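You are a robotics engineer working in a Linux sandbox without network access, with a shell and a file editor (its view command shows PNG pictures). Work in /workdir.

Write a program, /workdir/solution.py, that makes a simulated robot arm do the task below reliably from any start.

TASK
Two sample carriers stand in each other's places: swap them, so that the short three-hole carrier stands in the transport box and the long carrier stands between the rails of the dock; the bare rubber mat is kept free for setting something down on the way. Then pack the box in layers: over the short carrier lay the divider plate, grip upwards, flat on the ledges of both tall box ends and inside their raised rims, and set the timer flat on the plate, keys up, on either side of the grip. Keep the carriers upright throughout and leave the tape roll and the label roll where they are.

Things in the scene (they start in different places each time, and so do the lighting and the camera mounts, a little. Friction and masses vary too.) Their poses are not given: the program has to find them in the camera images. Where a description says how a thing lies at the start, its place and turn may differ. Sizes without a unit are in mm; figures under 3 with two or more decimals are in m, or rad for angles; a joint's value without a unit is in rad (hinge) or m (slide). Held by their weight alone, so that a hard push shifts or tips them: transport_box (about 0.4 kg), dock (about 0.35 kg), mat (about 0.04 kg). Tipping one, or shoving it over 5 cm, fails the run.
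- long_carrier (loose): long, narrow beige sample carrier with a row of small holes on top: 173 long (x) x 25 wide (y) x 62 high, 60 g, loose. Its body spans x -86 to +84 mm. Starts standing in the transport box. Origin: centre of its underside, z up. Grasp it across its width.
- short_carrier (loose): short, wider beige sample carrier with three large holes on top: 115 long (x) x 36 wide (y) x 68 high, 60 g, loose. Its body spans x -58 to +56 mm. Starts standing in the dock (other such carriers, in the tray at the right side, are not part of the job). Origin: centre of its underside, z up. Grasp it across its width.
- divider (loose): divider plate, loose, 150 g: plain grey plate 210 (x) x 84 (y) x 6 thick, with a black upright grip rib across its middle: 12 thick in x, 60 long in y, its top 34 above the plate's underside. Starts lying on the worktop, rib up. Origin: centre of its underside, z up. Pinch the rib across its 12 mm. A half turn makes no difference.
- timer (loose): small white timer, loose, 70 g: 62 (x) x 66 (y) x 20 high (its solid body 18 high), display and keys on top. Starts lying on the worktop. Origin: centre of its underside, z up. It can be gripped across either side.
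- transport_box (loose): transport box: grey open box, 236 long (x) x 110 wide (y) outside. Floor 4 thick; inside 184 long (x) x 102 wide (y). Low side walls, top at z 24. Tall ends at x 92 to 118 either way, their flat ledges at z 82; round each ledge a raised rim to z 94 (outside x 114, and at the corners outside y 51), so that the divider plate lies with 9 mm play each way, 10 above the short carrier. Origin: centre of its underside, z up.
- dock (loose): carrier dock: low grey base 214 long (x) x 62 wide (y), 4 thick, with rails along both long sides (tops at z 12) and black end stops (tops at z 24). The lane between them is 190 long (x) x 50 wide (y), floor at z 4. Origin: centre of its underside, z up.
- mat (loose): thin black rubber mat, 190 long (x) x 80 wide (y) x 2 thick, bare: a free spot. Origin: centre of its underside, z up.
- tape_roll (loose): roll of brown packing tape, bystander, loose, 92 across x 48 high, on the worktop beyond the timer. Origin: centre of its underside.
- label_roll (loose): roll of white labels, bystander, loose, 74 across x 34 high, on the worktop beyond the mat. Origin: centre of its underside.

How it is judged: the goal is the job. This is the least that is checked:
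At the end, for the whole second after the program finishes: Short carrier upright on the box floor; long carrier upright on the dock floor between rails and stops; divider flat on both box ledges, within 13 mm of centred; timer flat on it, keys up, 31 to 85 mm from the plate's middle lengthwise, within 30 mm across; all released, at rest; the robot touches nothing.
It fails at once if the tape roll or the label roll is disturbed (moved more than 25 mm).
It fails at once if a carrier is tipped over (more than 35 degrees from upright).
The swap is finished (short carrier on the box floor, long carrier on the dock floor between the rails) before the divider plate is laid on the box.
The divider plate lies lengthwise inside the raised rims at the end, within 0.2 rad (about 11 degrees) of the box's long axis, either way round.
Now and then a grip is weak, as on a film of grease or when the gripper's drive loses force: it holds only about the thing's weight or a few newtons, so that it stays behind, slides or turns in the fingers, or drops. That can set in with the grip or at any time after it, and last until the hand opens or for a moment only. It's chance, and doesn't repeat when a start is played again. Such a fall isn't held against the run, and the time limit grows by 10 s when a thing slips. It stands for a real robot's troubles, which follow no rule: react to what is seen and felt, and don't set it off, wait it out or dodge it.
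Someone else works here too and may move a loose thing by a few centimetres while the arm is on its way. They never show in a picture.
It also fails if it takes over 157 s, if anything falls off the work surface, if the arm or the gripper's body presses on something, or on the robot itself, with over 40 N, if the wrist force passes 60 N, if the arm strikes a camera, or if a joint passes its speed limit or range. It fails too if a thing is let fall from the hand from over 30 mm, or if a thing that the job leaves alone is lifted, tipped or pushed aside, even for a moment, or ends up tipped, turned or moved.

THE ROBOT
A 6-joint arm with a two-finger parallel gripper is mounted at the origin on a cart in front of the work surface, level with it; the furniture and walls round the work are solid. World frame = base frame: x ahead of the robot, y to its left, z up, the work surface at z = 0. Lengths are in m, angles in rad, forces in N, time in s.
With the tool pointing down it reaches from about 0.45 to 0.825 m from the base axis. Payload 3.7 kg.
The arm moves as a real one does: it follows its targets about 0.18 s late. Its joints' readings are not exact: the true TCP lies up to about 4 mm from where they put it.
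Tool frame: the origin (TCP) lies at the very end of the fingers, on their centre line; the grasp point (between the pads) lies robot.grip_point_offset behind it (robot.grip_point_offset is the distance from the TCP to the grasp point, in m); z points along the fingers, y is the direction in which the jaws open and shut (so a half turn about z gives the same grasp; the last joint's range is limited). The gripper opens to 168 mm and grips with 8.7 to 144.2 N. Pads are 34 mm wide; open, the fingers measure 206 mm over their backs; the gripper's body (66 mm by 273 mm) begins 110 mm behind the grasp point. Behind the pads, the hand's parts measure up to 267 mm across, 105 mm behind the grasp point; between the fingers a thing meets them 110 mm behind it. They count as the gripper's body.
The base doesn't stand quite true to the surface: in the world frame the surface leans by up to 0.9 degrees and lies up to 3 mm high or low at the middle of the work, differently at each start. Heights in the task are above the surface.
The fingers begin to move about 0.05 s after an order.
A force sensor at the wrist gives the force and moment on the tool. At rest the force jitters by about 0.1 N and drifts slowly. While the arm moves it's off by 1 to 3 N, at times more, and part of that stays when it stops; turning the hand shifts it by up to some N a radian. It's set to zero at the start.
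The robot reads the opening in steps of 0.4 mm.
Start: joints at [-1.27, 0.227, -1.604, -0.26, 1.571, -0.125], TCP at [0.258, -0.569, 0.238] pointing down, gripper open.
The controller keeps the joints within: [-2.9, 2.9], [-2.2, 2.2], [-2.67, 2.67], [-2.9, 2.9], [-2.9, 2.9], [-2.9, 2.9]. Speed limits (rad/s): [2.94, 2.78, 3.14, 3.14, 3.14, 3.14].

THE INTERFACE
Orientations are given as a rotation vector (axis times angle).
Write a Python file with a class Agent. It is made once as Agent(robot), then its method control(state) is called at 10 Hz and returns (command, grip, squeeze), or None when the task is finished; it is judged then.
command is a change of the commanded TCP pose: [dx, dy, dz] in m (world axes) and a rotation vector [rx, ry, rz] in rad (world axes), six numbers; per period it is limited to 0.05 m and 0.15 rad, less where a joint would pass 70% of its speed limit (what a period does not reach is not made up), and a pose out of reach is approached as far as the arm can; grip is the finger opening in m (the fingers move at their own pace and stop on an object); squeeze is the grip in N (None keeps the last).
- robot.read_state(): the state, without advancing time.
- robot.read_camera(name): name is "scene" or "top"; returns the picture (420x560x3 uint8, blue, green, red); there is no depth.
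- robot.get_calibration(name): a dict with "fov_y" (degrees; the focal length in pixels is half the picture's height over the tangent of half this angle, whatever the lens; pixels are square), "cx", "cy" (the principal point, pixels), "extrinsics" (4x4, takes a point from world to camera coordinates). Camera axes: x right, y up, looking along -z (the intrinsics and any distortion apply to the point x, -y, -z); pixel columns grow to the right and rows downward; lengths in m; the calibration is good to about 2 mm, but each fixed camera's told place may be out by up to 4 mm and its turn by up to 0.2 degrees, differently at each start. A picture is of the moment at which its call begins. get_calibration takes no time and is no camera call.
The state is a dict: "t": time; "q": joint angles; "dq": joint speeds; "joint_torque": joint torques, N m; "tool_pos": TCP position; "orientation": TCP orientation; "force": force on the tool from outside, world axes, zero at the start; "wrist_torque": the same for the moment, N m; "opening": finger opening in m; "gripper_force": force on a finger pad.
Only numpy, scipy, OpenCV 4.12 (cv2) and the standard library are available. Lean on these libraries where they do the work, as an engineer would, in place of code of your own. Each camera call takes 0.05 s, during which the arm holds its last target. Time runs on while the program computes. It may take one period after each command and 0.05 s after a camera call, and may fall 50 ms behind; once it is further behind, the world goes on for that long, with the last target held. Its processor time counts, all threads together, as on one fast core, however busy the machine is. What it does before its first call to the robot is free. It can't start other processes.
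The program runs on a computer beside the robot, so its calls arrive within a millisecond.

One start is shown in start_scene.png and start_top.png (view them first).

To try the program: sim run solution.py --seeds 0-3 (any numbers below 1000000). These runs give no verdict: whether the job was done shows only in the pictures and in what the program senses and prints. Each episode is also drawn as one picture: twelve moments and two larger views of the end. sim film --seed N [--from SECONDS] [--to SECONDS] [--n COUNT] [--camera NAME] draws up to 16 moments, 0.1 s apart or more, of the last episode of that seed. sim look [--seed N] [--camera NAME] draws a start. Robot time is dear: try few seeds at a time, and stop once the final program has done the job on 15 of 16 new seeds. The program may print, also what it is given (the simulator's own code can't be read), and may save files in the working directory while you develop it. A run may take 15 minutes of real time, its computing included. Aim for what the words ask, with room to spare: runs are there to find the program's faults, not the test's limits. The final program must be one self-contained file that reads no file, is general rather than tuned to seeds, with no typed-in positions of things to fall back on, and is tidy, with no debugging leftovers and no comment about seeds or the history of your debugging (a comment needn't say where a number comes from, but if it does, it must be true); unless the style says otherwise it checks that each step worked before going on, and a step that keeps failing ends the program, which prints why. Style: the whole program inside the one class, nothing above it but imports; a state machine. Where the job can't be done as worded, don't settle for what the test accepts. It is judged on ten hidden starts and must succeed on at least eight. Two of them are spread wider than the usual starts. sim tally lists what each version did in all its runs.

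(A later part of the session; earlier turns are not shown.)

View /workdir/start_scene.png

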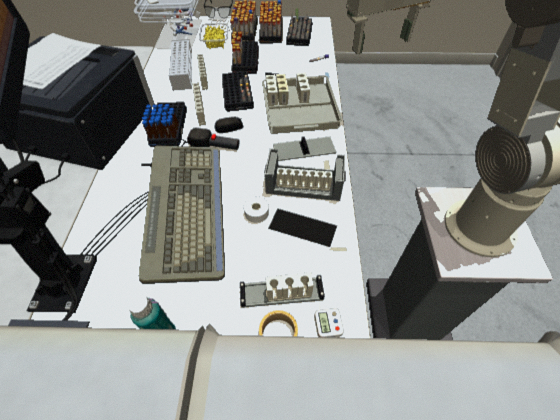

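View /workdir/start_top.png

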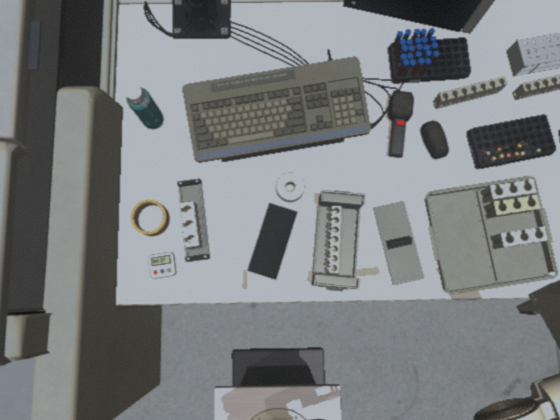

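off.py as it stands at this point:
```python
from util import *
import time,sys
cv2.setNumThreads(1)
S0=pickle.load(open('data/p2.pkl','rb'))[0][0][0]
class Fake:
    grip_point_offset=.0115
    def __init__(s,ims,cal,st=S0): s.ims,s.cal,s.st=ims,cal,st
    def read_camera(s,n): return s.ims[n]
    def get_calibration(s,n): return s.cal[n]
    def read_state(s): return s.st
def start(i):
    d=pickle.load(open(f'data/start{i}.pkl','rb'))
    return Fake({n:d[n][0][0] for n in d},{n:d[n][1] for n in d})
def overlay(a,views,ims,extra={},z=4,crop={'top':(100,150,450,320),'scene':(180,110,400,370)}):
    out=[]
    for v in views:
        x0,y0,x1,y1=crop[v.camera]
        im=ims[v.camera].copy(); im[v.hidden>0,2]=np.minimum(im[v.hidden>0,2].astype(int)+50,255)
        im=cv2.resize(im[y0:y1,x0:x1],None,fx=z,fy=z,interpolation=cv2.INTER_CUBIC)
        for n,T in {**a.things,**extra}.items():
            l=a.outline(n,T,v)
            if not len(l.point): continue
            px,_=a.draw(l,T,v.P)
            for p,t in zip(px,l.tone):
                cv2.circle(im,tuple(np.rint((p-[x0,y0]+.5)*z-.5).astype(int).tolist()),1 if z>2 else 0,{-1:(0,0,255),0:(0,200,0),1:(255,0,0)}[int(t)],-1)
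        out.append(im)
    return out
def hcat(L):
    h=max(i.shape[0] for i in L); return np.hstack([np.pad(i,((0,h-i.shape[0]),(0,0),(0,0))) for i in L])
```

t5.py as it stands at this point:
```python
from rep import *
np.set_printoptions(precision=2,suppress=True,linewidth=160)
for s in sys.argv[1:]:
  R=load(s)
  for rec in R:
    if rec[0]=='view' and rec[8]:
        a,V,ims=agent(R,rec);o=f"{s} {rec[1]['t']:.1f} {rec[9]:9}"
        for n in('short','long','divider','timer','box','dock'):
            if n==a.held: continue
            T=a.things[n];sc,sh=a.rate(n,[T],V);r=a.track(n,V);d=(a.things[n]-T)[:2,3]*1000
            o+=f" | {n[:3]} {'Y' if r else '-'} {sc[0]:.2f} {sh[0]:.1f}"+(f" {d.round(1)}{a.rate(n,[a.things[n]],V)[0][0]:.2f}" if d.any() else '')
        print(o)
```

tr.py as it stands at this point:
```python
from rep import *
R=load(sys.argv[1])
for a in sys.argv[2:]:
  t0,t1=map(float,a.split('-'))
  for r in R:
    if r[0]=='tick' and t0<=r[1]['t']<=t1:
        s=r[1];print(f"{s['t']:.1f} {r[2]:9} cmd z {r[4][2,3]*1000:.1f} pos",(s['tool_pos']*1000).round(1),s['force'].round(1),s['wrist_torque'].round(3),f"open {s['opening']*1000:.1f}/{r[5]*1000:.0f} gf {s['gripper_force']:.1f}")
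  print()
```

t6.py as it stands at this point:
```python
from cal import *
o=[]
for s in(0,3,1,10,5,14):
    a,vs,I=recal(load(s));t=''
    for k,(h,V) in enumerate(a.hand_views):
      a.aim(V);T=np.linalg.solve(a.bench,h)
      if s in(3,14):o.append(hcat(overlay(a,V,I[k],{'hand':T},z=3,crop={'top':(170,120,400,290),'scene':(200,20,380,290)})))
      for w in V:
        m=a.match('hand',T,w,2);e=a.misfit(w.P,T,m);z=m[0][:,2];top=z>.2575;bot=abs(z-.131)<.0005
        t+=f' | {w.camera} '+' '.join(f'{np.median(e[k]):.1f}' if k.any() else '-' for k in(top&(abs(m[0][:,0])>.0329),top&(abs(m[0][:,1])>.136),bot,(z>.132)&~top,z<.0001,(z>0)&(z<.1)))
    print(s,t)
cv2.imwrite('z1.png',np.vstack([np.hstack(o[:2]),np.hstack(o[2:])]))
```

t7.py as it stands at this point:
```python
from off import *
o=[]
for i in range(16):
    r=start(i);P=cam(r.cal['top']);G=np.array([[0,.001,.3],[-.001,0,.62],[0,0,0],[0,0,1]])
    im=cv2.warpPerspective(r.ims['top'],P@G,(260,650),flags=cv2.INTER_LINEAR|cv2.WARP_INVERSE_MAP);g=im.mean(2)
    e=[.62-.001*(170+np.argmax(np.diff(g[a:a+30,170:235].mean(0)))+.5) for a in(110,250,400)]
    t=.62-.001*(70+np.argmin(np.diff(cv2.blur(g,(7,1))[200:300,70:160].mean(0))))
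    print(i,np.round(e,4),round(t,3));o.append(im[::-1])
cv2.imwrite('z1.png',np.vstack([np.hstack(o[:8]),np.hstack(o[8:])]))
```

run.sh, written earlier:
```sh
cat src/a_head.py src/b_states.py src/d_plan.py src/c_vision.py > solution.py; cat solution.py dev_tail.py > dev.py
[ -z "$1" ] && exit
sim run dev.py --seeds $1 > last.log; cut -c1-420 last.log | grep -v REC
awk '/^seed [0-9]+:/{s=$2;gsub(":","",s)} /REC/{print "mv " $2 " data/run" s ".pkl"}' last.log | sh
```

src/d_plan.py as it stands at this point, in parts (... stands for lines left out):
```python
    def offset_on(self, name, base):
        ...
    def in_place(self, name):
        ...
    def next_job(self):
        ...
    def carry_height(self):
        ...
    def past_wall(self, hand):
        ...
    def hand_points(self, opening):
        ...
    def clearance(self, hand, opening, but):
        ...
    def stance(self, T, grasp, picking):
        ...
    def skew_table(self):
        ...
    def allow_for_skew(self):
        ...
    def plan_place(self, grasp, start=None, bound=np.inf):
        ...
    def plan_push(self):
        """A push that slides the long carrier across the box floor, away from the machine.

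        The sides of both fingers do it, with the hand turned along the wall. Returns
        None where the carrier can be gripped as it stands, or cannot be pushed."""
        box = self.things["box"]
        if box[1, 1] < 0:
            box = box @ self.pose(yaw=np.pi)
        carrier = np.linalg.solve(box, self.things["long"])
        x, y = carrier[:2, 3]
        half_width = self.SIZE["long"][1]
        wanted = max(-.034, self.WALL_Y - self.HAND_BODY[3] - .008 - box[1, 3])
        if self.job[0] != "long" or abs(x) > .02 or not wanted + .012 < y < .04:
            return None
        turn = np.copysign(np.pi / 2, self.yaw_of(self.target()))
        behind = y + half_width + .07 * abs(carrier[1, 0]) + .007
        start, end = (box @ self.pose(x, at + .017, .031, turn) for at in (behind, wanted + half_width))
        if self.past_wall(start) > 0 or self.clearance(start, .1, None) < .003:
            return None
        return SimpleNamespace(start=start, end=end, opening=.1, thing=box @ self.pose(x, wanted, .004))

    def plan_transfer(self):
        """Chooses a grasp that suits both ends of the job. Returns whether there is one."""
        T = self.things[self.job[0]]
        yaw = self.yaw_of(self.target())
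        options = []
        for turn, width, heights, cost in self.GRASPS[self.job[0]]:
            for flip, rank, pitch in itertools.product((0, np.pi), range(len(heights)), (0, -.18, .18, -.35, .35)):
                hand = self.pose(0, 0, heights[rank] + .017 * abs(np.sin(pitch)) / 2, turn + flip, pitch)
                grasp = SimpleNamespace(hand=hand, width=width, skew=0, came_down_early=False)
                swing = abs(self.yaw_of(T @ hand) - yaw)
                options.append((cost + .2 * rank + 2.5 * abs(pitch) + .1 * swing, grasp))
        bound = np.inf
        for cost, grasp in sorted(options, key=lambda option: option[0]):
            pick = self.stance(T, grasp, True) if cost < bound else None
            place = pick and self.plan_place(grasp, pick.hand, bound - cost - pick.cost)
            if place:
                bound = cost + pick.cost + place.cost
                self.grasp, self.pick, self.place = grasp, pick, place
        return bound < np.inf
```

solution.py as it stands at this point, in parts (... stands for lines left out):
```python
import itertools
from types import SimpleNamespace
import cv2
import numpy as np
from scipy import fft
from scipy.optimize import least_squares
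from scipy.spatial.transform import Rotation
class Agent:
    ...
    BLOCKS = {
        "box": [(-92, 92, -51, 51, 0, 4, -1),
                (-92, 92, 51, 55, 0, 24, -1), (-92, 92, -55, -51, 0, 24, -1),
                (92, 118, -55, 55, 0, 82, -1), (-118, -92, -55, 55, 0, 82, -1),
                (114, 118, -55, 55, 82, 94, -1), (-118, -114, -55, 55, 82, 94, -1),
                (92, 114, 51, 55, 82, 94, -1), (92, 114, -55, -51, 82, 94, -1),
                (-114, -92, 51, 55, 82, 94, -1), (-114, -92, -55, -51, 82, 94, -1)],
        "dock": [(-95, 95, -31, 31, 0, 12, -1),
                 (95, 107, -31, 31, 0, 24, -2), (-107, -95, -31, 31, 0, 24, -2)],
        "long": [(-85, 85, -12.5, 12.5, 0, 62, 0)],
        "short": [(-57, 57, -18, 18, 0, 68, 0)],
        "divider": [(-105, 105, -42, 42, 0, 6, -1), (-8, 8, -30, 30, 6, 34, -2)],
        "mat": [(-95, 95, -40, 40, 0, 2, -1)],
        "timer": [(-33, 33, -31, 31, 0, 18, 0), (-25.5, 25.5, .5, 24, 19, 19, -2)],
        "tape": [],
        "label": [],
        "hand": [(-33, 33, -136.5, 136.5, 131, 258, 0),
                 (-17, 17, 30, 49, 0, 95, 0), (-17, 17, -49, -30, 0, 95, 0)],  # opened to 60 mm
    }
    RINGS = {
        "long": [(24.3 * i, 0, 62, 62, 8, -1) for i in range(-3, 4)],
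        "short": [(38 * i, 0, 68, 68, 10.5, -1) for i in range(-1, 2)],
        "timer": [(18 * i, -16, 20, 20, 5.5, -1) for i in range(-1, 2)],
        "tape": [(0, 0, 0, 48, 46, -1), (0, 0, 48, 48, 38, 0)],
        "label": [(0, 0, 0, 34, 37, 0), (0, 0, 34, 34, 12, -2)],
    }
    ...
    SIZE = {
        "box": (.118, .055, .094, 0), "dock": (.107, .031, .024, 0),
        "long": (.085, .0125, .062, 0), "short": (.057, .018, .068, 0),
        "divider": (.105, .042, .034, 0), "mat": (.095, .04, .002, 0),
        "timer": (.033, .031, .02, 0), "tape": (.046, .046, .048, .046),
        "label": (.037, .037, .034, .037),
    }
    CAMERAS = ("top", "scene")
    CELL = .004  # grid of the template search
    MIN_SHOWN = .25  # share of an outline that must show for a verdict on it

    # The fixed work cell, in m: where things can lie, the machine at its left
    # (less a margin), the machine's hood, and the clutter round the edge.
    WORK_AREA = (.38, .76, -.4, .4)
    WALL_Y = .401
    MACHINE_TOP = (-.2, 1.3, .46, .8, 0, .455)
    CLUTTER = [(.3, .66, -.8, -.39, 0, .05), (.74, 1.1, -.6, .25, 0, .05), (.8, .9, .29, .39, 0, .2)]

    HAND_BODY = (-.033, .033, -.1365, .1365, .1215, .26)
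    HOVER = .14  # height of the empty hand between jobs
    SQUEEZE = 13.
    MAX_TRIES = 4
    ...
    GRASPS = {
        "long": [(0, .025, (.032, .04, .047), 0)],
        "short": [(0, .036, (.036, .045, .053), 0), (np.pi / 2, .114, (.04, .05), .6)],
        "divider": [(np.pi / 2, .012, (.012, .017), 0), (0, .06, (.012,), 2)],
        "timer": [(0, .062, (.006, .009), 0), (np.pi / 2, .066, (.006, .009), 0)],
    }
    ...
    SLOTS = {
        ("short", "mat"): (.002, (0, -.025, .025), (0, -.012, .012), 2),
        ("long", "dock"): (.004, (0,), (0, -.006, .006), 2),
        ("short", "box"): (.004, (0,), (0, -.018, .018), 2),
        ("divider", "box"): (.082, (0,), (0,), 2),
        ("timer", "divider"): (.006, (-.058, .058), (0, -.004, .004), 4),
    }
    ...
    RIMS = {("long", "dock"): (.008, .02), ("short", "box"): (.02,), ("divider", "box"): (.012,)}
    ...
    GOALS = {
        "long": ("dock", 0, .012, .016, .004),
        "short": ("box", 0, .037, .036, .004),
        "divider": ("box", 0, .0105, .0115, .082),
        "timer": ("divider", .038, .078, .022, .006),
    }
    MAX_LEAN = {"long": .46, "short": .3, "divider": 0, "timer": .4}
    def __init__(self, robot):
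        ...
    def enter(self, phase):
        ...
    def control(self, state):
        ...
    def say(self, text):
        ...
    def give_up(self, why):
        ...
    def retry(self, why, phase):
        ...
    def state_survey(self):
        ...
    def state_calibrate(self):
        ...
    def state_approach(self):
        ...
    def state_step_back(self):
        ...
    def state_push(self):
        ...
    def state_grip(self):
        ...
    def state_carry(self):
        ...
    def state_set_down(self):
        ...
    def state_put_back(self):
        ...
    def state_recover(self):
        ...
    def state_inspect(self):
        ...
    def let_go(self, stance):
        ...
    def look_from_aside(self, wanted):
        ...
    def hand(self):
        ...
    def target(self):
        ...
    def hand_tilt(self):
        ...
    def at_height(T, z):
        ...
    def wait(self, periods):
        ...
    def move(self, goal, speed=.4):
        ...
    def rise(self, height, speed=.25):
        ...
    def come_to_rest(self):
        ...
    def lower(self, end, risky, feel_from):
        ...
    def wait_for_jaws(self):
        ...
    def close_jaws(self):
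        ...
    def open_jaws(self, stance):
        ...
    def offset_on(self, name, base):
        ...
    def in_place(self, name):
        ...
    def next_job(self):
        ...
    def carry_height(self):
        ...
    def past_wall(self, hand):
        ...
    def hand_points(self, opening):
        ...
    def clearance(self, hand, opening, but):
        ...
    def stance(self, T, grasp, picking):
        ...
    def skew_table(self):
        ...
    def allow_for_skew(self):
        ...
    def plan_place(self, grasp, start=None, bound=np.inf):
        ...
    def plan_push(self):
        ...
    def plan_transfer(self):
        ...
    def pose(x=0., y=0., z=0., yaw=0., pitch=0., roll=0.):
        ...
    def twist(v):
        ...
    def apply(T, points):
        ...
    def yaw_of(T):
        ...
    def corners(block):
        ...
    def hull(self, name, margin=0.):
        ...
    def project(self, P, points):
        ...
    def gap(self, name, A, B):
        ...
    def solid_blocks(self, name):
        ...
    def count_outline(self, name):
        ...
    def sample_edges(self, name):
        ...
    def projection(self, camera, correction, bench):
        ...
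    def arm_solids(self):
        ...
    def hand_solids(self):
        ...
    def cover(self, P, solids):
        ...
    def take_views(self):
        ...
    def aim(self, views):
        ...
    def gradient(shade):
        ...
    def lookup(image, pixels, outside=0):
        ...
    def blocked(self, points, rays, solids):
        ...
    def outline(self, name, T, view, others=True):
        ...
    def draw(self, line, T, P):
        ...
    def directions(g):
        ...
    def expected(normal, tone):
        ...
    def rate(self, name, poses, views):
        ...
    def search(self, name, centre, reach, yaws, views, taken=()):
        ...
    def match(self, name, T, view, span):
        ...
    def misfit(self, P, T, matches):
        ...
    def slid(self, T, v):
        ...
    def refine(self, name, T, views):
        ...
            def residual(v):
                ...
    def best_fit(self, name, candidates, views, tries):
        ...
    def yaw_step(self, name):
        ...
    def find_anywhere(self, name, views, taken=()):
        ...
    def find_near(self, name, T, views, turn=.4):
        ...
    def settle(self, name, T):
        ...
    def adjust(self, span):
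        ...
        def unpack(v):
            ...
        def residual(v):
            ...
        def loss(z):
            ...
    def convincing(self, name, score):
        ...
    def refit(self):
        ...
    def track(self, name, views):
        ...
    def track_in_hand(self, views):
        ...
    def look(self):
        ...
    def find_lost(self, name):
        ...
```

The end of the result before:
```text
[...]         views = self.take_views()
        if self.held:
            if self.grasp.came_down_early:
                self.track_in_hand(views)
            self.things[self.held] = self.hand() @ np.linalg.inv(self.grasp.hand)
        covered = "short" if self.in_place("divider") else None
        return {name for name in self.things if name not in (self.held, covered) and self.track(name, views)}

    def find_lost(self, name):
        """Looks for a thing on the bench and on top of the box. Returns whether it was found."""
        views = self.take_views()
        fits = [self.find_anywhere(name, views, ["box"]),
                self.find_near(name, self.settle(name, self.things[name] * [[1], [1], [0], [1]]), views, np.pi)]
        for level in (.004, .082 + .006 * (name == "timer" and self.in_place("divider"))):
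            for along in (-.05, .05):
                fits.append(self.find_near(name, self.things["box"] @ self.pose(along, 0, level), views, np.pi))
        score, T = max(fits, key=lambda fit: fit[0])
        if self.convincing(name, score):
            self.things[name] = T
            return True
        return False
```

```bash
cd /workdir && export OMP_NUM_THREADS=1 OPENBLAS_NUM_THREADS=1; sh run.sh; cat > t5.py <<'E'
from off import *
from solution import Agent
for i in (23,43,71,78,54,65):
    a=Agent(start(i)); g=a.running
    try:
        while 1: next(g)
    except StopIteration: pass
    box=a.things['box']
    if box[1,1]<0: box=box@a.pose(yaw=np.pi)
    c=np.linalg.solve(box,a.things['long']); x,y=c[:2,3]
    behind=y+.0125+.07*abs(c[1,0])+.007
    s=box@a.pose(x,behind+.017,.031,np.pi/2)
    print(i,box[1,3].round(3),a.yaw_of(box).round(3),c[:2,3].round(3),c[1,0].round(3),a.past_wall(s).round(4),round(a.clearance(s,.1,None),4))
E
python3 t5.py
```

```text
23 0.308 -0.117 [-0.001  0.014] 0.037 0.0087 0.007
43 0.276 0.104 [0.002 0.021] 0.03 -0.0178 0.007
71 0.294 0.041 [-0.001  0.02 ] -0.009 -0.012 0.007
78 0.301 0.1 [-0.001  0.005] 0.037 -0.0101 0.007
54 0.31 0.026 [-0.003 -0.009] 0.036 -0.0239 0.007
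65 0.307 -0.078 [-0.001 -0.003] 0.038 -0.0151 0.007
```

```bash
cd /workdir && export OMP_NUM_THREADS=1 OPENBLAS_NUM_THREADS=1; python3 - <<'E'
from ed import *
between(P,"        turn = np.copysign(np.pi / 2, self.yaw_of(self.target()))","    def plan_transfer",'''        turn = self.pose(yaw=np.copysign(np.pi / 2, self.yaw_of(self.target())))
        behind = y + half_width + .07 * abs(carrier[1, 0]) + .007
        end = box @ self.pose(x, wanted + half_width + .017, .031) @ turn
        for lean in np.arange(0, .2, .03):
            start = box @ self.pose(x, behind + .017 + .035 * lean, .031 + .017 * lean, roll=lean) @ turn
            if self.past_wall(start) <= 0 and self.clearance(start, .1, None) > .003:
                return SimpleNamespace(start=start, end=end, opening=.1, thing=box @ self.pose(x, wanted, .004))
        return None

''')
E
sed -n '/def plan_push/,/def plan_transfer/p' src/d_plan.py; cat ed.py; sh run.sh 23,43,71,78
```

```text
    def plan_push(self):
        """A push that slides the long carrier across the box floor, away from the machine.

        The sides of both fingers do it, with the hand turned along the wall. Returns
        None where the carrier can be gripped as it stands, or cannot be pushed."""
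        box = self.things["box"]
        if box[1, 1] < 0:
            box = box @ self.pose(yaw=np.pi)
        carrier = np.linalg.solve(box, self.things["long"])
        x, y = carrier[:2, 3]
        half_width = self.SIZE["long"][1]
        wanted = max(-.034, self.WALL_Y - self.HAND_BODY[3] - .008 - box[1, 3])
        if self.job[0] != "long" or abs(x) > .02 or not wanted + .012 < y < .04:
            return None
        turn = self.pose(yaw=np.copysign(np.pi / 2, self.yaw_of(self.target())))
        behind = y + half_width + .07 * abs(carrier[1, 0]) + .007
        end = box @ self.pose(x, wanted + half_width + .017, .031) @ turn
        for lean in np.arange(0, .2, .03):
            start = box @ self.pose(x, behind + .017 + .035 * lean, .031 + .017 * lean, roll=lean) @ turn
            if self.past_wall(start) <= 0 and self.clearance(start, .1, None) > .003:
                return SimpleNamespace(start=start, end=end, opening=.1, thing=box @ self.pose(x, wanted, .004))
        return None

    def plan_transfer(self):
def sub(f,a,b):
    s=open(f).read(); assert a in s,a; open(f,'w').write(s.replace(a,b))
def between(f,a,b,new):
    s=open(f).read(); i=s.index(a); j=s.index(b,i); open(f,'w').write(s[:i]+new+s[j:])
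V='src/c_vision.py';H='src/a_head.py';M='src/b_states.py';P='src/d_plan.py'
seed 23: ran (112.7 s, 8.1 s of it while the program computed)
  peaks (forces smoothed over 0.04 s; joint_speed as a share of its limit): {'wrist_N': 6.75, 'joint_speed': 0.34}; upsets: ['divider was moved 27 mm at 2.5 s']
  printed:
      cal [0.1, 0.3, 0.1, 0.5, -0.4, -0.5, 0.4, -0.1, 0.5, 0.2, 0.2, 0.3, -0.5, -0.3, 0.1] {'mat': (0.52, -0.337, 0.13, 0.94), 'divider': (0.56, -0.176, 0.39, 0.84), 'box': (0.63, 0.308, 3.02, 0.87), 'dock': (0.5, 0.142, -0.08, 0.8), 'timer': (0.59, -0.011, 1.65, 0.7), 'tape': (0.46, -0.037, 0.0, 0.66), 'label': (0.66, -0.325, -0.0, 0.74), 'long': (0.63, 0.323, 2.99, 0.72), 'short': (0.51, 0.14, -0.04, 0.69)}
        7.2 track divider ok True old 0.17 new 0.83 ref 0.84 shown 1.40 moved 27.2 [21.3 16.8]
      7.2 step_back
      11.4 grip ('short', 'mat') w 0.036 h 0.036 pitch 0.00 open 0.068 lean 0.00/0.00 cost 0.00/0.15
        23.3 lower touched False dz -3.0
     24.5 s: set the short down on the mat
     35.8 s: slid the long carrier away from the machine
      38.7 grip ('long', 'dock') w 0.025 h 0.032 pitch 0.00 open 0.070 lean 0.10/0.00 cost 1.68/0.00
      skew 0.0 0.025058
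        54.5 lower touched False dz -3.0
     55.8 s: set the long down on the dock
      58.5 grip ('short', 'box') w 0.114 h 0.040 pitch 0.00 open 0.146 lean 0.00/0.00 cost 0.00/0.10
        72.8 lower touched True dz -2.5
        73.9 track short ok True old 0.33 new 0.56 ref 0.69 shown 1.45 moved 4.9 [1.3 4.6]
     73.9 s: set the short down on the box
      76.5 grip ('divider', 'box') w 0.012 h 0.012 pitch 0.00 open 0.044 lean 0.00/0.00 cost 0.00/0.05
        90.0 lower touched True dz -2.2
     91.0 s: set the divider down on the box
        93.4 track divider ok True old 0.51 new 0.68 ref 0.84 shown 1.75 moved 4.4 [0.6 4.2]
      93.4 grip ('timer', 'divider') w 0.062 h 0.006 pitch 0.00 open 0.094 lean 0.00/0.27 cost 0.00/0.98
        106.4 lower touched True dz -1.0
    108.5 s: set the timer down on the divider
    111.1 s: finished
      end {'long': [0.5, 3.2, 4.0], 'short': [0.9, 4.8, 4.0], 'divider': [0.1, 4.4, 82.0], 'timer': [59.1, 5.7, 6.0]}
seed 43: ran (109.17 s, 7.87 s of it while the program computed)
  peaks (forces smoothed over 0.04 s; joint_speed as a share of its limit): {'wrist_N': 16.24, 'joint_speed': 0.54}
  printed:
      cal [-0.5, 0.3, 0.2, 0.2, 0.1, 0.7, -0.6, -0.3, 0.6, -0.2, 0.3, -0.3, -0.8, 0.1, -0.1] {'mat': (0.5, 0.093, 0.45, 0.94), 'divider': (0.48, -0.111, 1.66, 0.88), 'box': (0.57, 0.275, -3.04, 0.87), 'dock': (0.48, -0.34, 3.07, 0.86), 'timer': (0.65, -0.237, 0.15, 0.7), 'tape': (0.64, -0.109, -0.0, 0.82), 'label': (0.63, 0.15, 0.0, 0.65), 'long': (0.57, 0.296, -3.07, 0.78), 'short': (0.5, -0.344, 3.06, 0.6)}
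      8.9 grip ('short', 'mat') w 0.036 h 0.053 pitch 0.00 open 0.068 lean 0.00/0.00 cost 0.00/0.05
        20.3 lower touched True dz -2.5
     21.5 s: set the short down on the mat
     31.3 s: slid the long carrier away from the machine
      34.2 grip ('long', 'dock') w 0.025 h 0.032 pitch 0.00 open 0.057 lean 0.00/0.00 cost 0.00/0.10
        48.1 lower touched True dz 3.2
        49.3 track long ok True old 0.44 new 0.50 ref 0.78 shown 0.84 moved 4.3 [ 0.3 -3.2]
     49.3 s: set the long down on the dock
      51.8 grip ('short', 'box') w 0.036 h 0.036 pitch 0.00 open 0.068 lean 0.00/0.00 cost 0.00/0.18
        59.3 track box ok False old 0.65 new 0.65 ref 0.87 shown 0.58 moved 0.0 [0. 0.]
      59.3 step_back
        63.3 track box ok False old 0.65 new 0.65 ref 0.87 shown 0.58 moved 0.0 [0. 0.]
        68.2 lower touched True dz -0.7
     69.5 s: set the short down on the box
      71.8 grip ('divider', 'box') w 0.012 h 0.012 pitch 0.00 open 0.044 lean 0.00/0.00 cost 0.00/0.16
        85.2 lower touched True dz 0.6
        86.2 track divider ok True old 0.44 new 0.60 ref 0.88 shown 1.03 moved 4.3 [-2.5  3.3]
     86.2 s: set the divider down on the box
      89.0 grip ('timer', 'divider') w 0.066 h 0.006 pitch 0.00 open 0.098 lean 0.00/0.09 cost 0.00/0.33
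        101.7 lower touched False dz -3.4
    103.8 s: set the timer down on the divider
    107.6 s: finished
      end {'long': [0.5, 4.3, 4.0], 'short': [2.3, 15.4, 4.0], 'divider': [2.1, 3.7, 82.0], 'timer': [58.0, 0.0, 6.0]}
seed 71: ran (103.11 s, 6.61 s of it while the program computed)
  peaks (forces smoothed over 0.04 s; joint_speed as a share of its limit): {'wrist_N': 12.98, 'joint_speed': 0.54}; upsets: ['divider was moved 26 mm at 4.4 s']
  printed:
      cal [-0.4, -0.2, -0.3, -0.2, -0.1, 0.1, -0.6, 0.4, 0.1, 0.1, 0.8, -0.2, -1.5, -0.2, -0.2] {'mat': (0.47, 0.02, 2.72, 0.94), 'divider': (0.49, 0.131, 3.05, 0.88), 'box': (0.63, 0.294, 0.04, 0.89), 'dock': (0.62, -0.178, 3.05, 0.82), 'timer': (0.45, -0.251, -2.31, 0.75), 'tape': (0.54, -0.333, 0.0, 0.73), 'label': (0.61, -0.038, 0.0, 0.62), 'long': (0.63, 0.314, 0.03, 0.77), 'short': (0.63, -0.177, 3.03, 0.65)}
        7.8 track divider ok True old -0.13 new 0.91 ref 0.88 shown 1.75 moved 25.7 [25.   5.1]
      7.8 grip ('short', 'mat') w 0.036 h 0.036 pitch 0.00 open 0.068 lean 0.00/0.00 cost 0.00/0.03
        19.5 lower touched True dz -2.8
     20.8 s: set the short down on the mat
     30.9 s: slid the long carrier away from the machine
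      33.6 grip ('long', 'dock') w 0.025 h 0.032 pitch 0.00 open 0.057 lean 0.00/0.00 cost 0.00/0.01
        46.6 lower touched True dz 3.6
     47.9 s: set the long down on the dock
      50.4 grip ('short', 'box') w 0.114 h 0.040 pitch 0.00 open 0.146 lean 0.00/0.00 cost 0.00/0.12
        63.1 lower touched True dz -0.8
     64.2 s: set the short down on the box
      66.0 grip ('divider', 'box') w 0.012 h 0.012 pitch 0.00 open 0.044 lean 0.00/0.00 cost 0.00/0.01
        78.6 lower touched True dz -0.5
     79.6 s: set the divider down on the box
      82.7 grip ('timer', 'divider') w 0.062 h 0.006 pitch 0.00 open 0.094 lean 0.00/0.21 cost 0.00/0.65
        95.7 lower touched False dz -2.7
     97.8 s: set the timer down on the divider
    101.4 s: finished
      end {'long': [0.4, 3.2, 4.0], 'short': [0.4, 1.9, 4.0], 'divider': [1.4, 1.2, 82.0], 'timer': [59.4, 0.8, 6.0]}
seed 78: ran (107.93 s, 8.03 s of it while the program computed)
  peaks (forces smoothed over 0.04 s; joint_speed as a share of its limit): {'wrist_N': 21.75, 'joint_speed': 0.35}; upsets: ['divider was moved 18 mm at 3.1 s']
  printed:
      cal [-0.3, 1.0, 0.3, 1.3, -0.2, -0.4, 0.0, 0.9, 0.1, 0.3, 0.4, 0.5, -1.0, 1.1, -0.0] {'mat': (0.51, 0.03, 0.02, 0.94), 'divider': (0.58, -0.1, 2.77, 0.87), 'box': (0.59, 0.302, 0.1, 0.88), 'dock': (0.49, 0.148, -0.05, 0.86), 'timer': (0.49, -0.333, -0.32, 0.75), 'tape': (0.52, -0.21, -0.0, 0.82), 'label': (0.66, 0.041, 0.0, 0.54), 'long': (0.59, 0.307, 0.14, 0.67), 'short': (0.48, 0.147, -0.01, 0.5)}
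        7.6 track divider ok True old 0.02 new 0.84 ref 0.87 shown 1.74 moved 18.3 [-14.7 -10.6]
      7.6 step_back
      11.6 grip ('short', 'mat') w 0.036 h 0.036 pitch 0.00 open 0.068 lean 0.00/0.00 cost 0.00/0.00
        22.6 lower touched True dz -0.1
     23.9 s: set the short down on the mat
     34.1 s: slid the long carrier away from the machine
      36.9 grip ('long', 'dock') w 0.025 h 0.032 pitch 0.00 open 0.064 lean 0.06/0.00 cost 0.96/0.02
      skew 0.01389771907143204 0.025806
        51.2 lower touched True dz 0.2
     52.5 s: set the long down on the dock
      55.2 grip ('short', 'box') w 0.114 h 0.040 pitch 0.00 open 0.146 lean 0.00/0.00 cost 0.00/0.09
        67.5 lower touched True dz 0.1
     68.6 s: set the short down on the box
      71.0 grip ('divider', 'box') w 0.012 h 0.012 pitch 0.00 open 0.044 lean 0.00/0.00 cost 0.00/0.05
        83.9 lower touched True dz -0.0
     84.9 s: set the divider down on the box
      88.4 grip ('timer', 'divider') w 0.066 h 0.006 pitch 0.00 open 0.098 lean 0.00/0.23 cost 0.00/0.95
        101.7 lower touched True dz -0.1
    103.8 s: set the timer down on the divider
    106.2 s: finished
      end {'long': [0.0, 0.0, 4.0], 'short': [0.4, 1.1, 4.0], 'divider': [0.0, 0.0, 82.0], 'timer': [60.3, 2.8, 6.0]}
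seed 23 drawn, picture: /workdir/pics/film_139_23.png
seed 43 drawn, picture: /workdir/pics/film_139_43.png
seed 71 drawn, picture: /workdir/pics/film_139_71.png
seed 78 drawn, picture: /workdir/pics/film_139_78.png
4 run
```

```bash
cd /workdir && sim film --seed 23 --from 29 --to 46 --n 16 --camera scene; python3 tr.py 23 30-35 | head -60
```

View /workdir/pics/film_139_23.png

```text
picture: /workdir/pics/part_2_23.png
30.0 push      cmd z 65.5 pos [634.5 365.6  67.8] [-3.8  0.1  0.1] [-0.323  0.039  0.019] open 99.9/100 gf 0.0
30.1 push      cmd z 65.0 pos [634.5 365.6  67.3] [-3.9  0.  -0.2] [-0.32   0.049  0.023] open 99.9/100 gf 0.0
30.2 push      cmd z 64.5 pos [634.5 365.6  66.7] [-3.9  0.3  0.2] [-0.321  0.051  0.011] open 99.9/100 gf 0.0
30.3 push      cmd z 64.0 pos [634.5 365.6  66.2] [-3.7  0.5 -0.1] [-0.32   0.033  0.02 ] open 99.9/100 gf 0.0
30.4 push      cmd z 63.5 pos [634.5 365.6  65.7] [-3.6  0.3  0.3] [-0.334  0.048  0.016] open 99.9/100 gf 0.0
30.5 push      cmd z 63.0 pos [634.5 365.6  65.2] [-3.7  0.3  0.3] [-0.323  0.058  0.002] open 99.9/100 gf 0.0
30.6 push      cmd z 62.5 pos [634.5 365.6  64.7] [-3.9  0.7  0.1] [-0.321  0.05   0.   ] open 99.9/100 gf 0.0
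30.7 push      cmd z 62.0 pos [634.5 365.6  64.2] [-3.9  0.6  0.4] [-0.332  0.049  0.005] open 99.9/100 gf 0.0
30.8 push      cmd z 61.5 pos [634.5 365.6  63.7] [-3.9  0.2  0.5] [-0.328  0.052  0.015] open 99.9/100 gf 0.0
30.9 push      cmd z 61.0 pos [634.5 365.6  63.2] [-3.9  0.5  0.4] [-0.333  0.053  0.011] open 99.9/100 gf 0.0
31.0 push      cmd z 60.5 pos [634.5 365.6  62.7] [-3.5 -0.2  0.4] [-0.321  0.058  0.012] open 99.9/100 gf 0.0
31.1 push      cmd z 56.5 pos [634.5 365.6  62.2] [-3.6  0.3  0.3] [-0.331  0.051  0.014] open 99.9/100 gf 0.0
31.2 push      cmd z 52.5 pos [634.6 365.6  61.7] [-3.7  0.4  0.5] [-0.316  0.056  0.01 ] open 99.9/100 gf 0.0
31.3 push      cmd z 48.5 pos [634.9 365.7  59.9] [-3.7  0.4  0.4] [-0.309  0.022  0.011] open 99.9/100 gf 0.0
31.4 push      cmd z 44.5 pos [634.7 365.5  56. ] [-4.2  0.7  0.6] [-0.32   0.036  0.004] open 99.9/100 gf 0.0
31.5 push      cmd z 40.5 pos [634.4 365.4  51.6] [-3.2  0.4 -0.5] [-0.335  0.04   0.019] open 99.9/100 gf 0.0
31.6 push      cmd z 36.5 pos [634.4 365.3  47.5] [-3.7  0.1 -0.5] [-0.324  0.035  0.025] open 99.9/100 gf 0.0
31.7 push      cmd z 32.5 pos [634.5 365.4  43.7] [-3.8  0.2 -0.6] [-0.33   0.032  0.008] open 99.9/100 gf 0.0
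31.8 push      cmd z 30.5 pos [634.5 365.4  39.9] [-3.8 -0.1 -0. ] [-0.321  0.042  0.02 ] open 99.9/100 gf 0.0
31.9 push      cmd z 30.5 pos [634.5 365.4  36. ] [-3.2 -0.1 -0.3] [-0.319  0.039  0.009] open 99.9/100 gf 0.0
32.0 push      cmd z 30.5 pos [634.2 365.3  32.8] [-3.9  0.4 -0.1] [-0.341  0.042  0.004] open 99.9/100 gf 0.0
32.1 push      cmd z 30.5 pos [634.2 365.3  31.5] [-3.6  0.3 -0.3] [-0.324  0.048  0.026] open 99.9/100 gf 0.0
32.2 push      cmd z 30.5 pos [634.5 365.4  31.6] [-4.1  0.5  0. ] [-0.313  0.027  0.012] open 99.9/100 gf 0.0
32.3 push      cmd z 30.4 pos [634.6 365.3  31.6] [-4.   0.4  0.1] [-0.31   0.029  0.017] open 99.9/100 gf 0.0
32.4 push      cmd z 30.4 pos [634.5 364.7  31.3] [-4.1  0.4 -0.3] [-0.311  0.041  0.017] open 99.9/100 gf 0.0
32.5 push      cmd z 30.3 pos [634.4 363.5  30.9] [-4.5  0.7  0. ] [-0.308  0.029  0.01 ] open 99.9/100 gf 0.0
32.6 push      cmd z 30.2 pos [634.1 361.9  31. ] [-4.2  0.3  0. ] [-0.298  0.043  0.009] open 99.9/100 gf 0.0
32.7 push      cmd z 30.1 pos [634.  359.8  31.2] [-3.8  1.   0.3] [-0.294  0.026  0.017] open 99.9/100 gf 0.0
32.8 push      cmd z 30.0 pos [633.7 357.4  31.2] [-4.1 -0.1  0.1] [-0.28   0.032  0.018] open 99.9/100 gf 0.0
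32.9 push      cmd z 29.9 pos [633.3 354.5  31.2] [-3.7 -0.2 -0.2] [-0.232  0.038  0.007] open 99.9/100 gf 0.0
33.0 push      cmd z 29.8 pos [632.9 351.4  31. ] [-3.5  0.6  0.3] [-0.21   0.033  0.005] open 99.9/100 gf 0.1
33.1 push      cmd z 29.7 pos [632.6 348.1  31. ] [-3.7  0.2  0.2] [-0.18   0.021  0.019] open 99.9/100 gf 0.1
33.2 push      cmd z 29.6 pos [632.2 344.5  30.9] [-3.7  0.4 -0.8] [-0.17   0.001  0.012] open 99.9/100 gf 0.1
33.3 push      cmd z 29.5 pos [631.7 340.7  30.7] [-3.5 -0.1 -0.4] [-0.145  0.027  0.011] open 99.9/100 gf 0.1
33.4 push      cmd z 29.4 pos [631.2 336.9  30.6] [-4.2  0.7 -0.4] [-0.126  0.003  0.021] open 99.9/100 gf 0.1
33.5 push      cmd z 29.3 pos [630.8 333.1  30.5] [-3.4  0.3  0.6] [-0.11   0.027  0.031] open 99.9/100 gf 0.1
33.6 push      cmd z 29.1 pos [630.3 329.3  30.4] [-3.3  1.4  0.3] [-0.08   0.035  0.009] open 99.9/100 gf 0.1
33.7 push      cmd z 29.0 pos [629.9 325.6  30.2] [-3.9  0.8 -0.2] [-0.061  0.02   0.028] open 99.9/100 gf 0.1
33.8 push      cmd z 29.0 pos [629.5 322.   30.1] [-3.9  0.6 -0.4] [-0.053 -0.002  0.012] open 99.9/100 gf 0.1
33.9 push      cmd z 28.9 pos [629.1 318.5  30. ] [-3.9  0.8 -0.2] [-0.045  0.01   0.012] open 99.9/100 gf 0.1
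34.0 push      cmd z 28.8 pos [628.7 315.3  29.9] [-3.4  0.7  0.1] [-0.016  0.018  0.024] open 99.9/100 gf 0.1
34.1 push      cmd z 28.7 pos [628.4 312.4  29.9] [-3.6  0.4  0. ] [-0.005  0.012  0.01 ] open 99.9/100 gf 0.1
34.2 push      cmd z 28.7 pos [628.1 309.9  29.8] [-3.6  0.8 -0.2] [0.006 0.011 0.014] open 99.9/100 gf 0.1
34.3 push      cmd z 28.7 pos [627.8 307.7  29.7] [-3.6  0.6 -0.2] [ 0.017 -0.006  0.004] open 99.9/100 gf 0.1
34.4 push      cmd z 28.7 pos [627.6 306.   29.7] [-3.3  0.6 -0.3] [0.016 0.004 0.008] open 99.9/100 gf 0.1
34.5 push      cmd z 28.7 pos [627.5 304.7  29.6] [-3.4  0.5 -0.2] [ 0.023 -0.001  0.012] open 99.9/100 gf 0.1
34.6 push      cmd z 28.7 pos [627.4 304.   29.6] [-3.8  0.4 -0. ] [ 0.045 -0.001  0.021] open 99.9/100 gf 0.1
34.7 push      cmd z 28.7 pos [627.3 303.7  29.6] [-3.9  0.5 -0.1] [ 0.044 -0.007  0.019] open 99.9/100 gf 0.1
34.8 push      cmd z 28.7 pos [627.3 303.7  29.5] [-4.1  0.7  0. ] [ 0.055 -0.008  0.017] open 99.9/100 gf 0.1
34.9 push      cmd z 28.7 pos [627.2 303.6  29.5] [-3.9  0.4  0.3] [ 0.053 -0.012  0.02 ] open 99.9/100 gf 0.1
```

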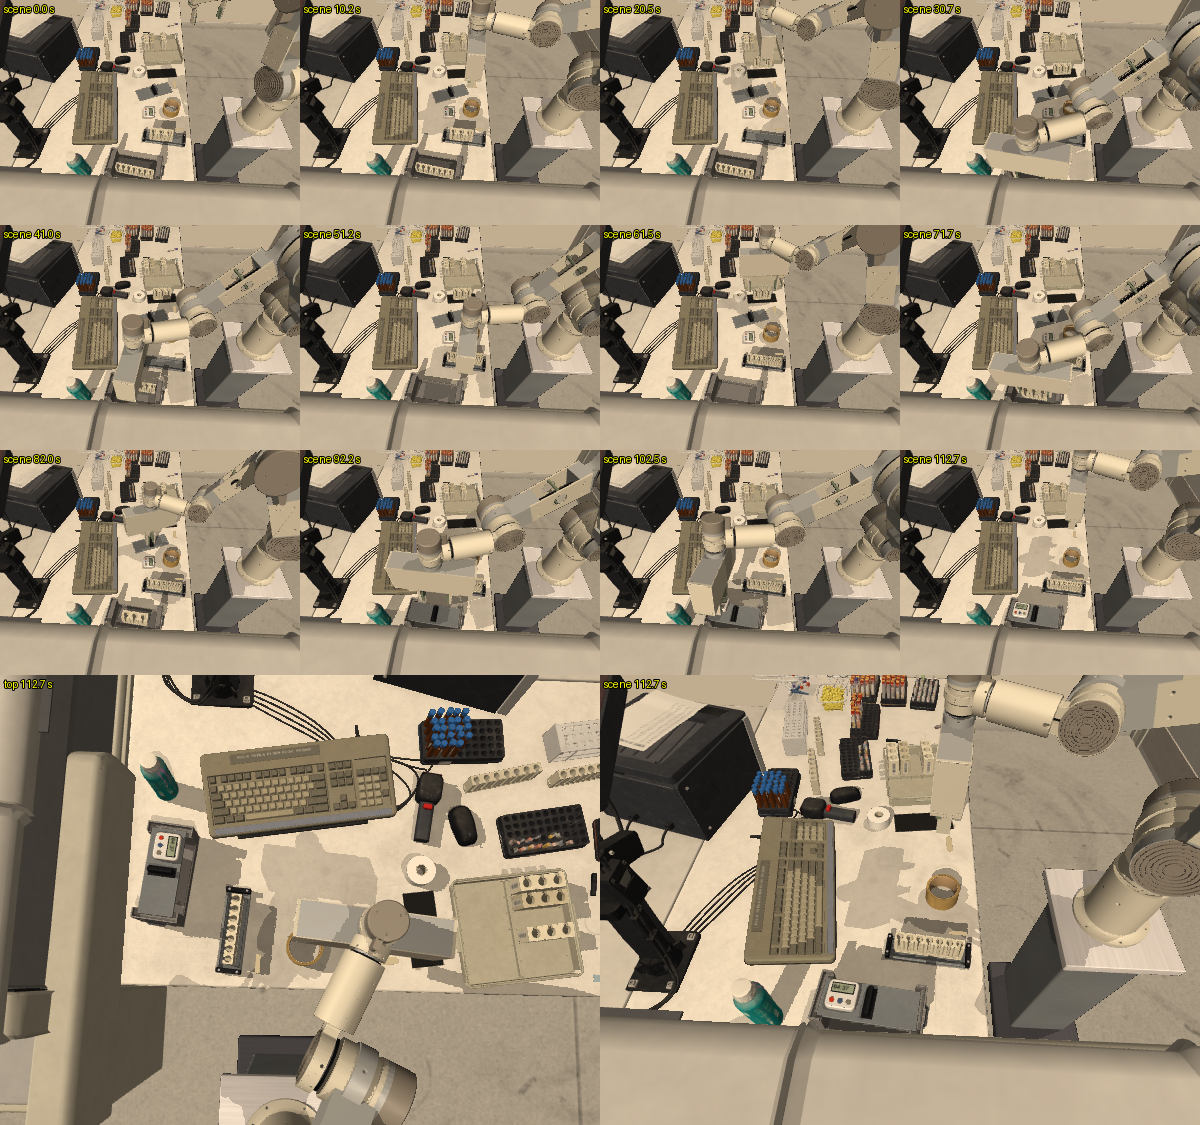

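```bash
cd /workdir && export OMP_NUM_THREADS=1 OPENBLAS_NUM_THREADS=1; cat > t6.py <<'E'
from off import *
from solution import Agent
from multiprocessing import Pool
res=pickle.load(open('data/res.pkl','rb'))
for n in res[0][0]:
    p=np.array([res[i][0][n][:2,3] for i in res]); yw=np.array([(Agent.yaw_of(res[i][0][n])+np.pi/2)%np.pi-np.pi/2 for i in res])
    print(n,p.min(0).round(3),p.max(0).round(3),np.percentile(abs(yw),[50,90,100]).round(2))
a0=Agent(start(0))
def one(k):
    rng=np.random.default_rng(k); a=a0; T0=res[k%80][0]
    for _ in range(200):
        th={}
        for n,T in T0.items():
            if n in('long','short'): continue
            th[n]=T@a.pose(*rng.uniform(-.02,.02,2),0,rng.uniform(-.15,.15))
        ok=all(a.apply(T,a.hull(n))[:,1].max()<.385 for n,T in th.items())
        ns=list(th)
        for i in range(len(ns)):
            for j in range(i):
                A,B=(cv2.convexHull((a.apply(th[n],a.hull(n,.008))[:,:2]*1000).astype(np.float32)) for n in(ns[i],ns[j]))
                ok&=cv2.intersectConvexConvex(A,B)[0]<=0
        if ok:break
    else: return 'skip'
    th['long']=th['box']@np.linalg.solve(T0['box'],T0['long']);th['short']=th['dock']@np.linalg.solve(T0['dock'],T0['short'])
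    a.things=th;a.commanded=a.pose(.55,.08,.14,-.3);o=f"{k} dock {th['dock'][1,3]:.3f} {a.yaw_of(th['dock']):.2f} box {th['box'][1,3]:.3f} {a.yaw_of(th['box']):.2f} mat {th['mat'][1,3]:.3f}"
    for job in a.SLOTS:
        a.job=job;pu=a.plan_push()
        if pu:a.things['long']=pu.thing;o+=' PUSH'
        if not a.plan_transfer(): return o+f' NOPLAN {job} {th[job[0]][:2,3].round(3)}'
        if a.pick.lean>.15 or a.place.lean>.35:o+=f' LEAN {job[0]} {a.pick.lean:.2f}/{a.place.lean:.2f}'
        a.things[job[0]]=a.place.thing;a.commanded=a.place.hand
    return o
r=Pool(4).map(one,range(240))
print(sum(x=='skip' for x in r))
for o in r:
    if 'NOPLAN' in o or 'LEAN' in o:print(o)
E
python3 t6.py; python3 -m pyflakes solution.py; awk 'length>120' solution.py; grep -n "seed\|print" solution.py | grep -v printed; for f in $(grep -o "def [a-z_]*" solution.py | cut -c5-); do c=$(grep -c "\b$f\b" solution.py); [ $c -lt 2 ] && echo once $f; done
```

```text
mat [ 0.467 -0.366] [0.601 0.336] [0.18 0.36 0.49]
divider [ 0.42  -0.329] [0.637 0.339] [0.21 0.99 1.55]
box [ 0.485 -0.322] [0.635 0.31 ] [0.07 0.14 0.15]
dock [ 0.481 -0.341] [0.647 0.34 ] [0.09 0.14 0.15]
timer [ 0.416 -0.355] [0.68  0.342] [1.31 1.54 1.57]
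tape [ 0.432 -0.343] [0.767 0.332] [0. 0. 0.]
label [ 0.611 -0.337] [0.745 0.339] [0. 0. 0.]
long [ 0.482 -0.327] [0.633 0.322] [0.08 0.19 0.46]
short [ 0.459 -0.342] [0.658 0.343] [0.1  0.15 0.18]
0
1 dock 0.347 3.09 box 0.004 0.10 mat -0.318 LEAN long 0.00/0.41
21 dock -0.127 3.07 box 0.323 -3.13 mat -0.028 PUSH LEAN long 0.17/0.00 NOPLAN ('timer', 'divider') [ 0.475 -0.363]
40 dock 0.344 -3.13 box 0.192 3.13 mat 0.032 LEAN long 0.00/0.39
65 dock -0.298 3.07 box 0.321 -3.12 mat 0.002 PUSH LEAN long 0.15/0.00 LEAN timer 0.00/0.38
68 dock -0.303 0.11 box 0.050 -0.07 mat -0.168 NOPLAN ('timer', 'divider') [0.695 0.199]
76 dock -0.025 0.06 box -0.312 -0.03 mat -0.187 NOPLAN ('timer', 'divider') [0.598 0.333]
90 dock -0.176 0.08 box 0.313 3.04 mat 0.001 PUSH LEAN timer 0.00/0.36
113 dock 0.343 3.05 box -0.013 3.12 mat -0.291 LEAN long 0.00/0.39
120 dock 0.337 -3.05 box 0.198 3.03 mat 0.018 LEAN long 0.00/0.38
127 dock -0.359 0.08 box 0.129 3.07 mat 0.006 NOPLAN ('long', 'dock') [0.506 0.115]
155 dock -0.021 0.14 box 0.166 3.13 mat -0.304 NOPLAN ('timer', 'divider') [0.542 0.312]
183 dock 0.153 3.01 box 0.320 3.11 mat -0.353 PUSH LEAN long 0.15/0.00 LEAN timer 0.00/0.36
187 dock 0.129 -0.09 box 0.320 3.09 mat -0.328 PUSH LEAN long 0.15/0.00
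200 dock 0.338 3.05 box 0.174 2.96 mat 0.009 LEAN long 0.00/0.38
217 dock 0.337 3.13 box 0.122 3.01 mat -0.200 LEAN long 0.00/0.36
225 dock -0.295 2.87 box 0.319 -3.08 mat 0.016 PUSH LEAN long 0.15/0.00 LEAN timer 0.00/0.38
239 dock 0.348 3.12 box -0.290 2.94 mat -0.027 LEAN long 0.00/0.41
152:        print(f"{self.state['t']:5.1f} s: {text}")
once __init__
once control
once state_survey
once state_calibrate
once state_approach
once state_step_back
once state_push
once state_grip
once state_carry
once state_set_down
once state_put_back
once state_recover
once state_inspect
```

```bash
cd /workdir && export OMP_NUM_THREADS=1 OPENBLAS_NUM_THREADS=1; cat > t7.py <<'E'
from off import *
from solution import Agent
res=pickle.load(open('data/res.pkl','rb'))
print(sorted([(round(res[i][0]['tape'][0,3].item(),3),i) for i in res])[-6:],sorted([(round(res[i][0]['label'][0,3].item(),3),i) for i in res])[-6:])
for i in (21,68,76,47,75): print(i,{n:(*T[:2,3].round(3).tolist(),round(Agent.yaw_of(T).item(),2)) for n,T in res[i][0].items()})
i=max(res,key=lambda i:res[i][0]['tape'][0,3])
ims=[]
for i in (i,max(res,key=lambda i:res[i][0]['label'][0,3])):
    r=start(i);a=Agent(r);g=a.running
    try:
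        while 1: next(g)
    except StopIteration: pass
    print(a.first_score)
    ims.append(overlay(a,a.first_views,r.ims,z=2,crop={'top':(100,100,450,320),'scene':(180,110,400,370)})[0])
cv2.imwrite('z1.png',np.hstack(ims))
E
python3 t7.py
```

View /workdir/z1.png

```text
[(0.694, 76), (0.703, 58), (0.714, 42), (0.714, 54), (0.714, 62), (0.767, 68)] [(0.71, 15), (0.711, 76), (0.718, 11), (0.722, 75), (0.731, 25), (0.745, 28)]
21 {'mat': (0.502, -0.032, -0.01), 'divider': (0.558, 0.106, -3.06), 'box': (0.586, 0.308, 3.02), 'dock': (0.635, -0.14, 3.02), 'timer': (0.454, -0.355, 0.18), 'tape': (0.441, -0.228, -0.0), 'label': (0.649, -0.038, 0.0), 'long': (0.582, 0.288, 3.02), 'short': (0.649, -0.141, 2.99)}
68 {'mat': (0.531, -0.16, 0.23), 'divider': (0.524, 0.284, 0.68), 'box': (0.59, 0.065, 0.04), 'dock': (0.485, -0.305, 0.01), 'timer': (0.68, 0.202, -0.87), 'tape': (0.767, 0.291, 0.0), 'label': (0.671, -0.127, 0.0), 'long': (0.587, 0.068, 0.02), 'short': (0.463, -0.308, 0.02)}
76 {'mat': (0.562, -0.184, 0.16), 'divider': (0.543, 0.186, 2.75), 'box': (0.586, -0.302, 0.07), 'dock': (0.494, -0.016, 0.14), 'timer': (0.582, 0.32, -2.01), 'tape': (0.694, 0.274, -0.0), 'label': (0.711, -0.163, 0.0), 'long': (0.584, -0.286, 0.04), 'short': (0.492, -0.017, 0.14)}
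47 {'mat': (0.511, -0.006, 2.95), 'divider': (0.553, -0.153, 2.88), 'box': (0.517, 0.13, 3.03), 'dock': (0.582, -0.341, 0.11), 'timer': (0.433, 0.331, -2.02), 'tape': (0.541, 0.272, 0.0), 'label': (0.66, -0.025, 0.0), 'long': (0.515, 0.116, 3.06), 'short': (0.604, -0.337, 0.13)}
75 {'mat': (0.601, -0.294, 0.49), 'divider': (0.453, -0.273, 1.15), 'box': (0.559, 0.168, -3.08), 'dock': (0.521, -0.013, 0.13), 'timer': (0.53, 0.293, -1.17), 'tape': (0.643, 0.332, 0.0), 'label': (0.722, -0.213, 0.0), 'long': (0.558, 0.165, -3.04), 'short': (0.541, -0.012, 0.15)}
{'mat': np.float64(0.9328281797534855), 'divider': np.float64(0.7642915462496067), 'box': np.float64(0.8478751969031529), 'dock': np.float64(0.8556876343993478), 'timer': np.float64(0.7136729558678051), 'tape': np.float64(0.7503245413800754), 'label': np.float64(0.700460054797206), 'long': np.float64(0.7868108025671039), 'short': np.float64(0.6086167084788335)}
{'mat': np.float64(0.9251977251929943), 'divider': np.float64(0.8902422277696275), 'box': np.float64(0.7611729117141766), 'dock': np.float64(0.7914830808942926), 'timer': np.float64(0.7434112610424584), 'tape': np.float64(0.8379081266494135), 'label': np.float64(0.5943213971708226), 'long': np.float64(0.6268485401256054), 'short': np.float64(0.6130206922572368)}
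```

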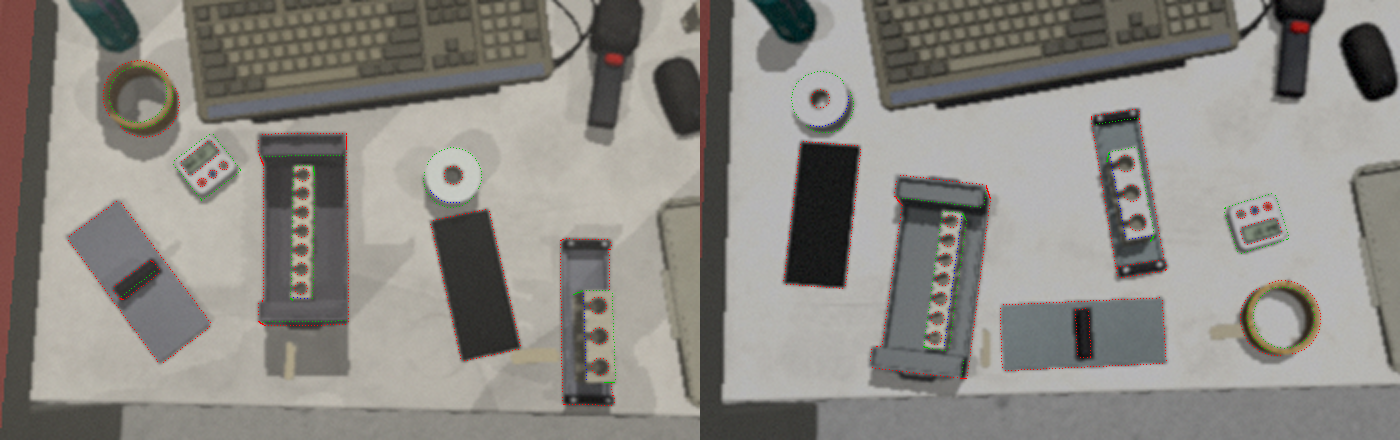

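```bash
cd /workdir && export OMP_NUM_THREADS=1 OPENBLAS_NUM_THREADS=1; cp data/res.pkl data/res_old.pkl; python3 - <<'E'
from ed import *
sub(H,"WORK_AREA = (.38, .76, -.4, .4)","WORK_AREA = (.37, .81, -.4, .4)")
E
sh run.sh; python3 t4.py > t4.log; grep -c . t4.log; grep "NOPLAN\|WRONG" t4.log; grep -c PUSH t4.log; cut -d' ' -f2 t4.log | sort | uniq -c; python3 - <<'E'
import pickle,numpy as np
a,b=(pickle.load(open(f'data/{n}.pkl','rb')) for n in('res','res_old'))
print(sorted([(round(float(np.linalg.norm((a[i][0][n]-b[i][0][n])[:3,3])),4),i,n) for i in a for n in a[i][0]])[-6:])
E
```

```text
81
15
     81 cal
[(0.0016, 41, 'tape'), (0.0023, 66, 'label'), (0.0036, 6, 'tape'), (0.0037, 21, 'tape'), (0.0037, 51, 'label'), (0.0048, 9, 'tape')]
```

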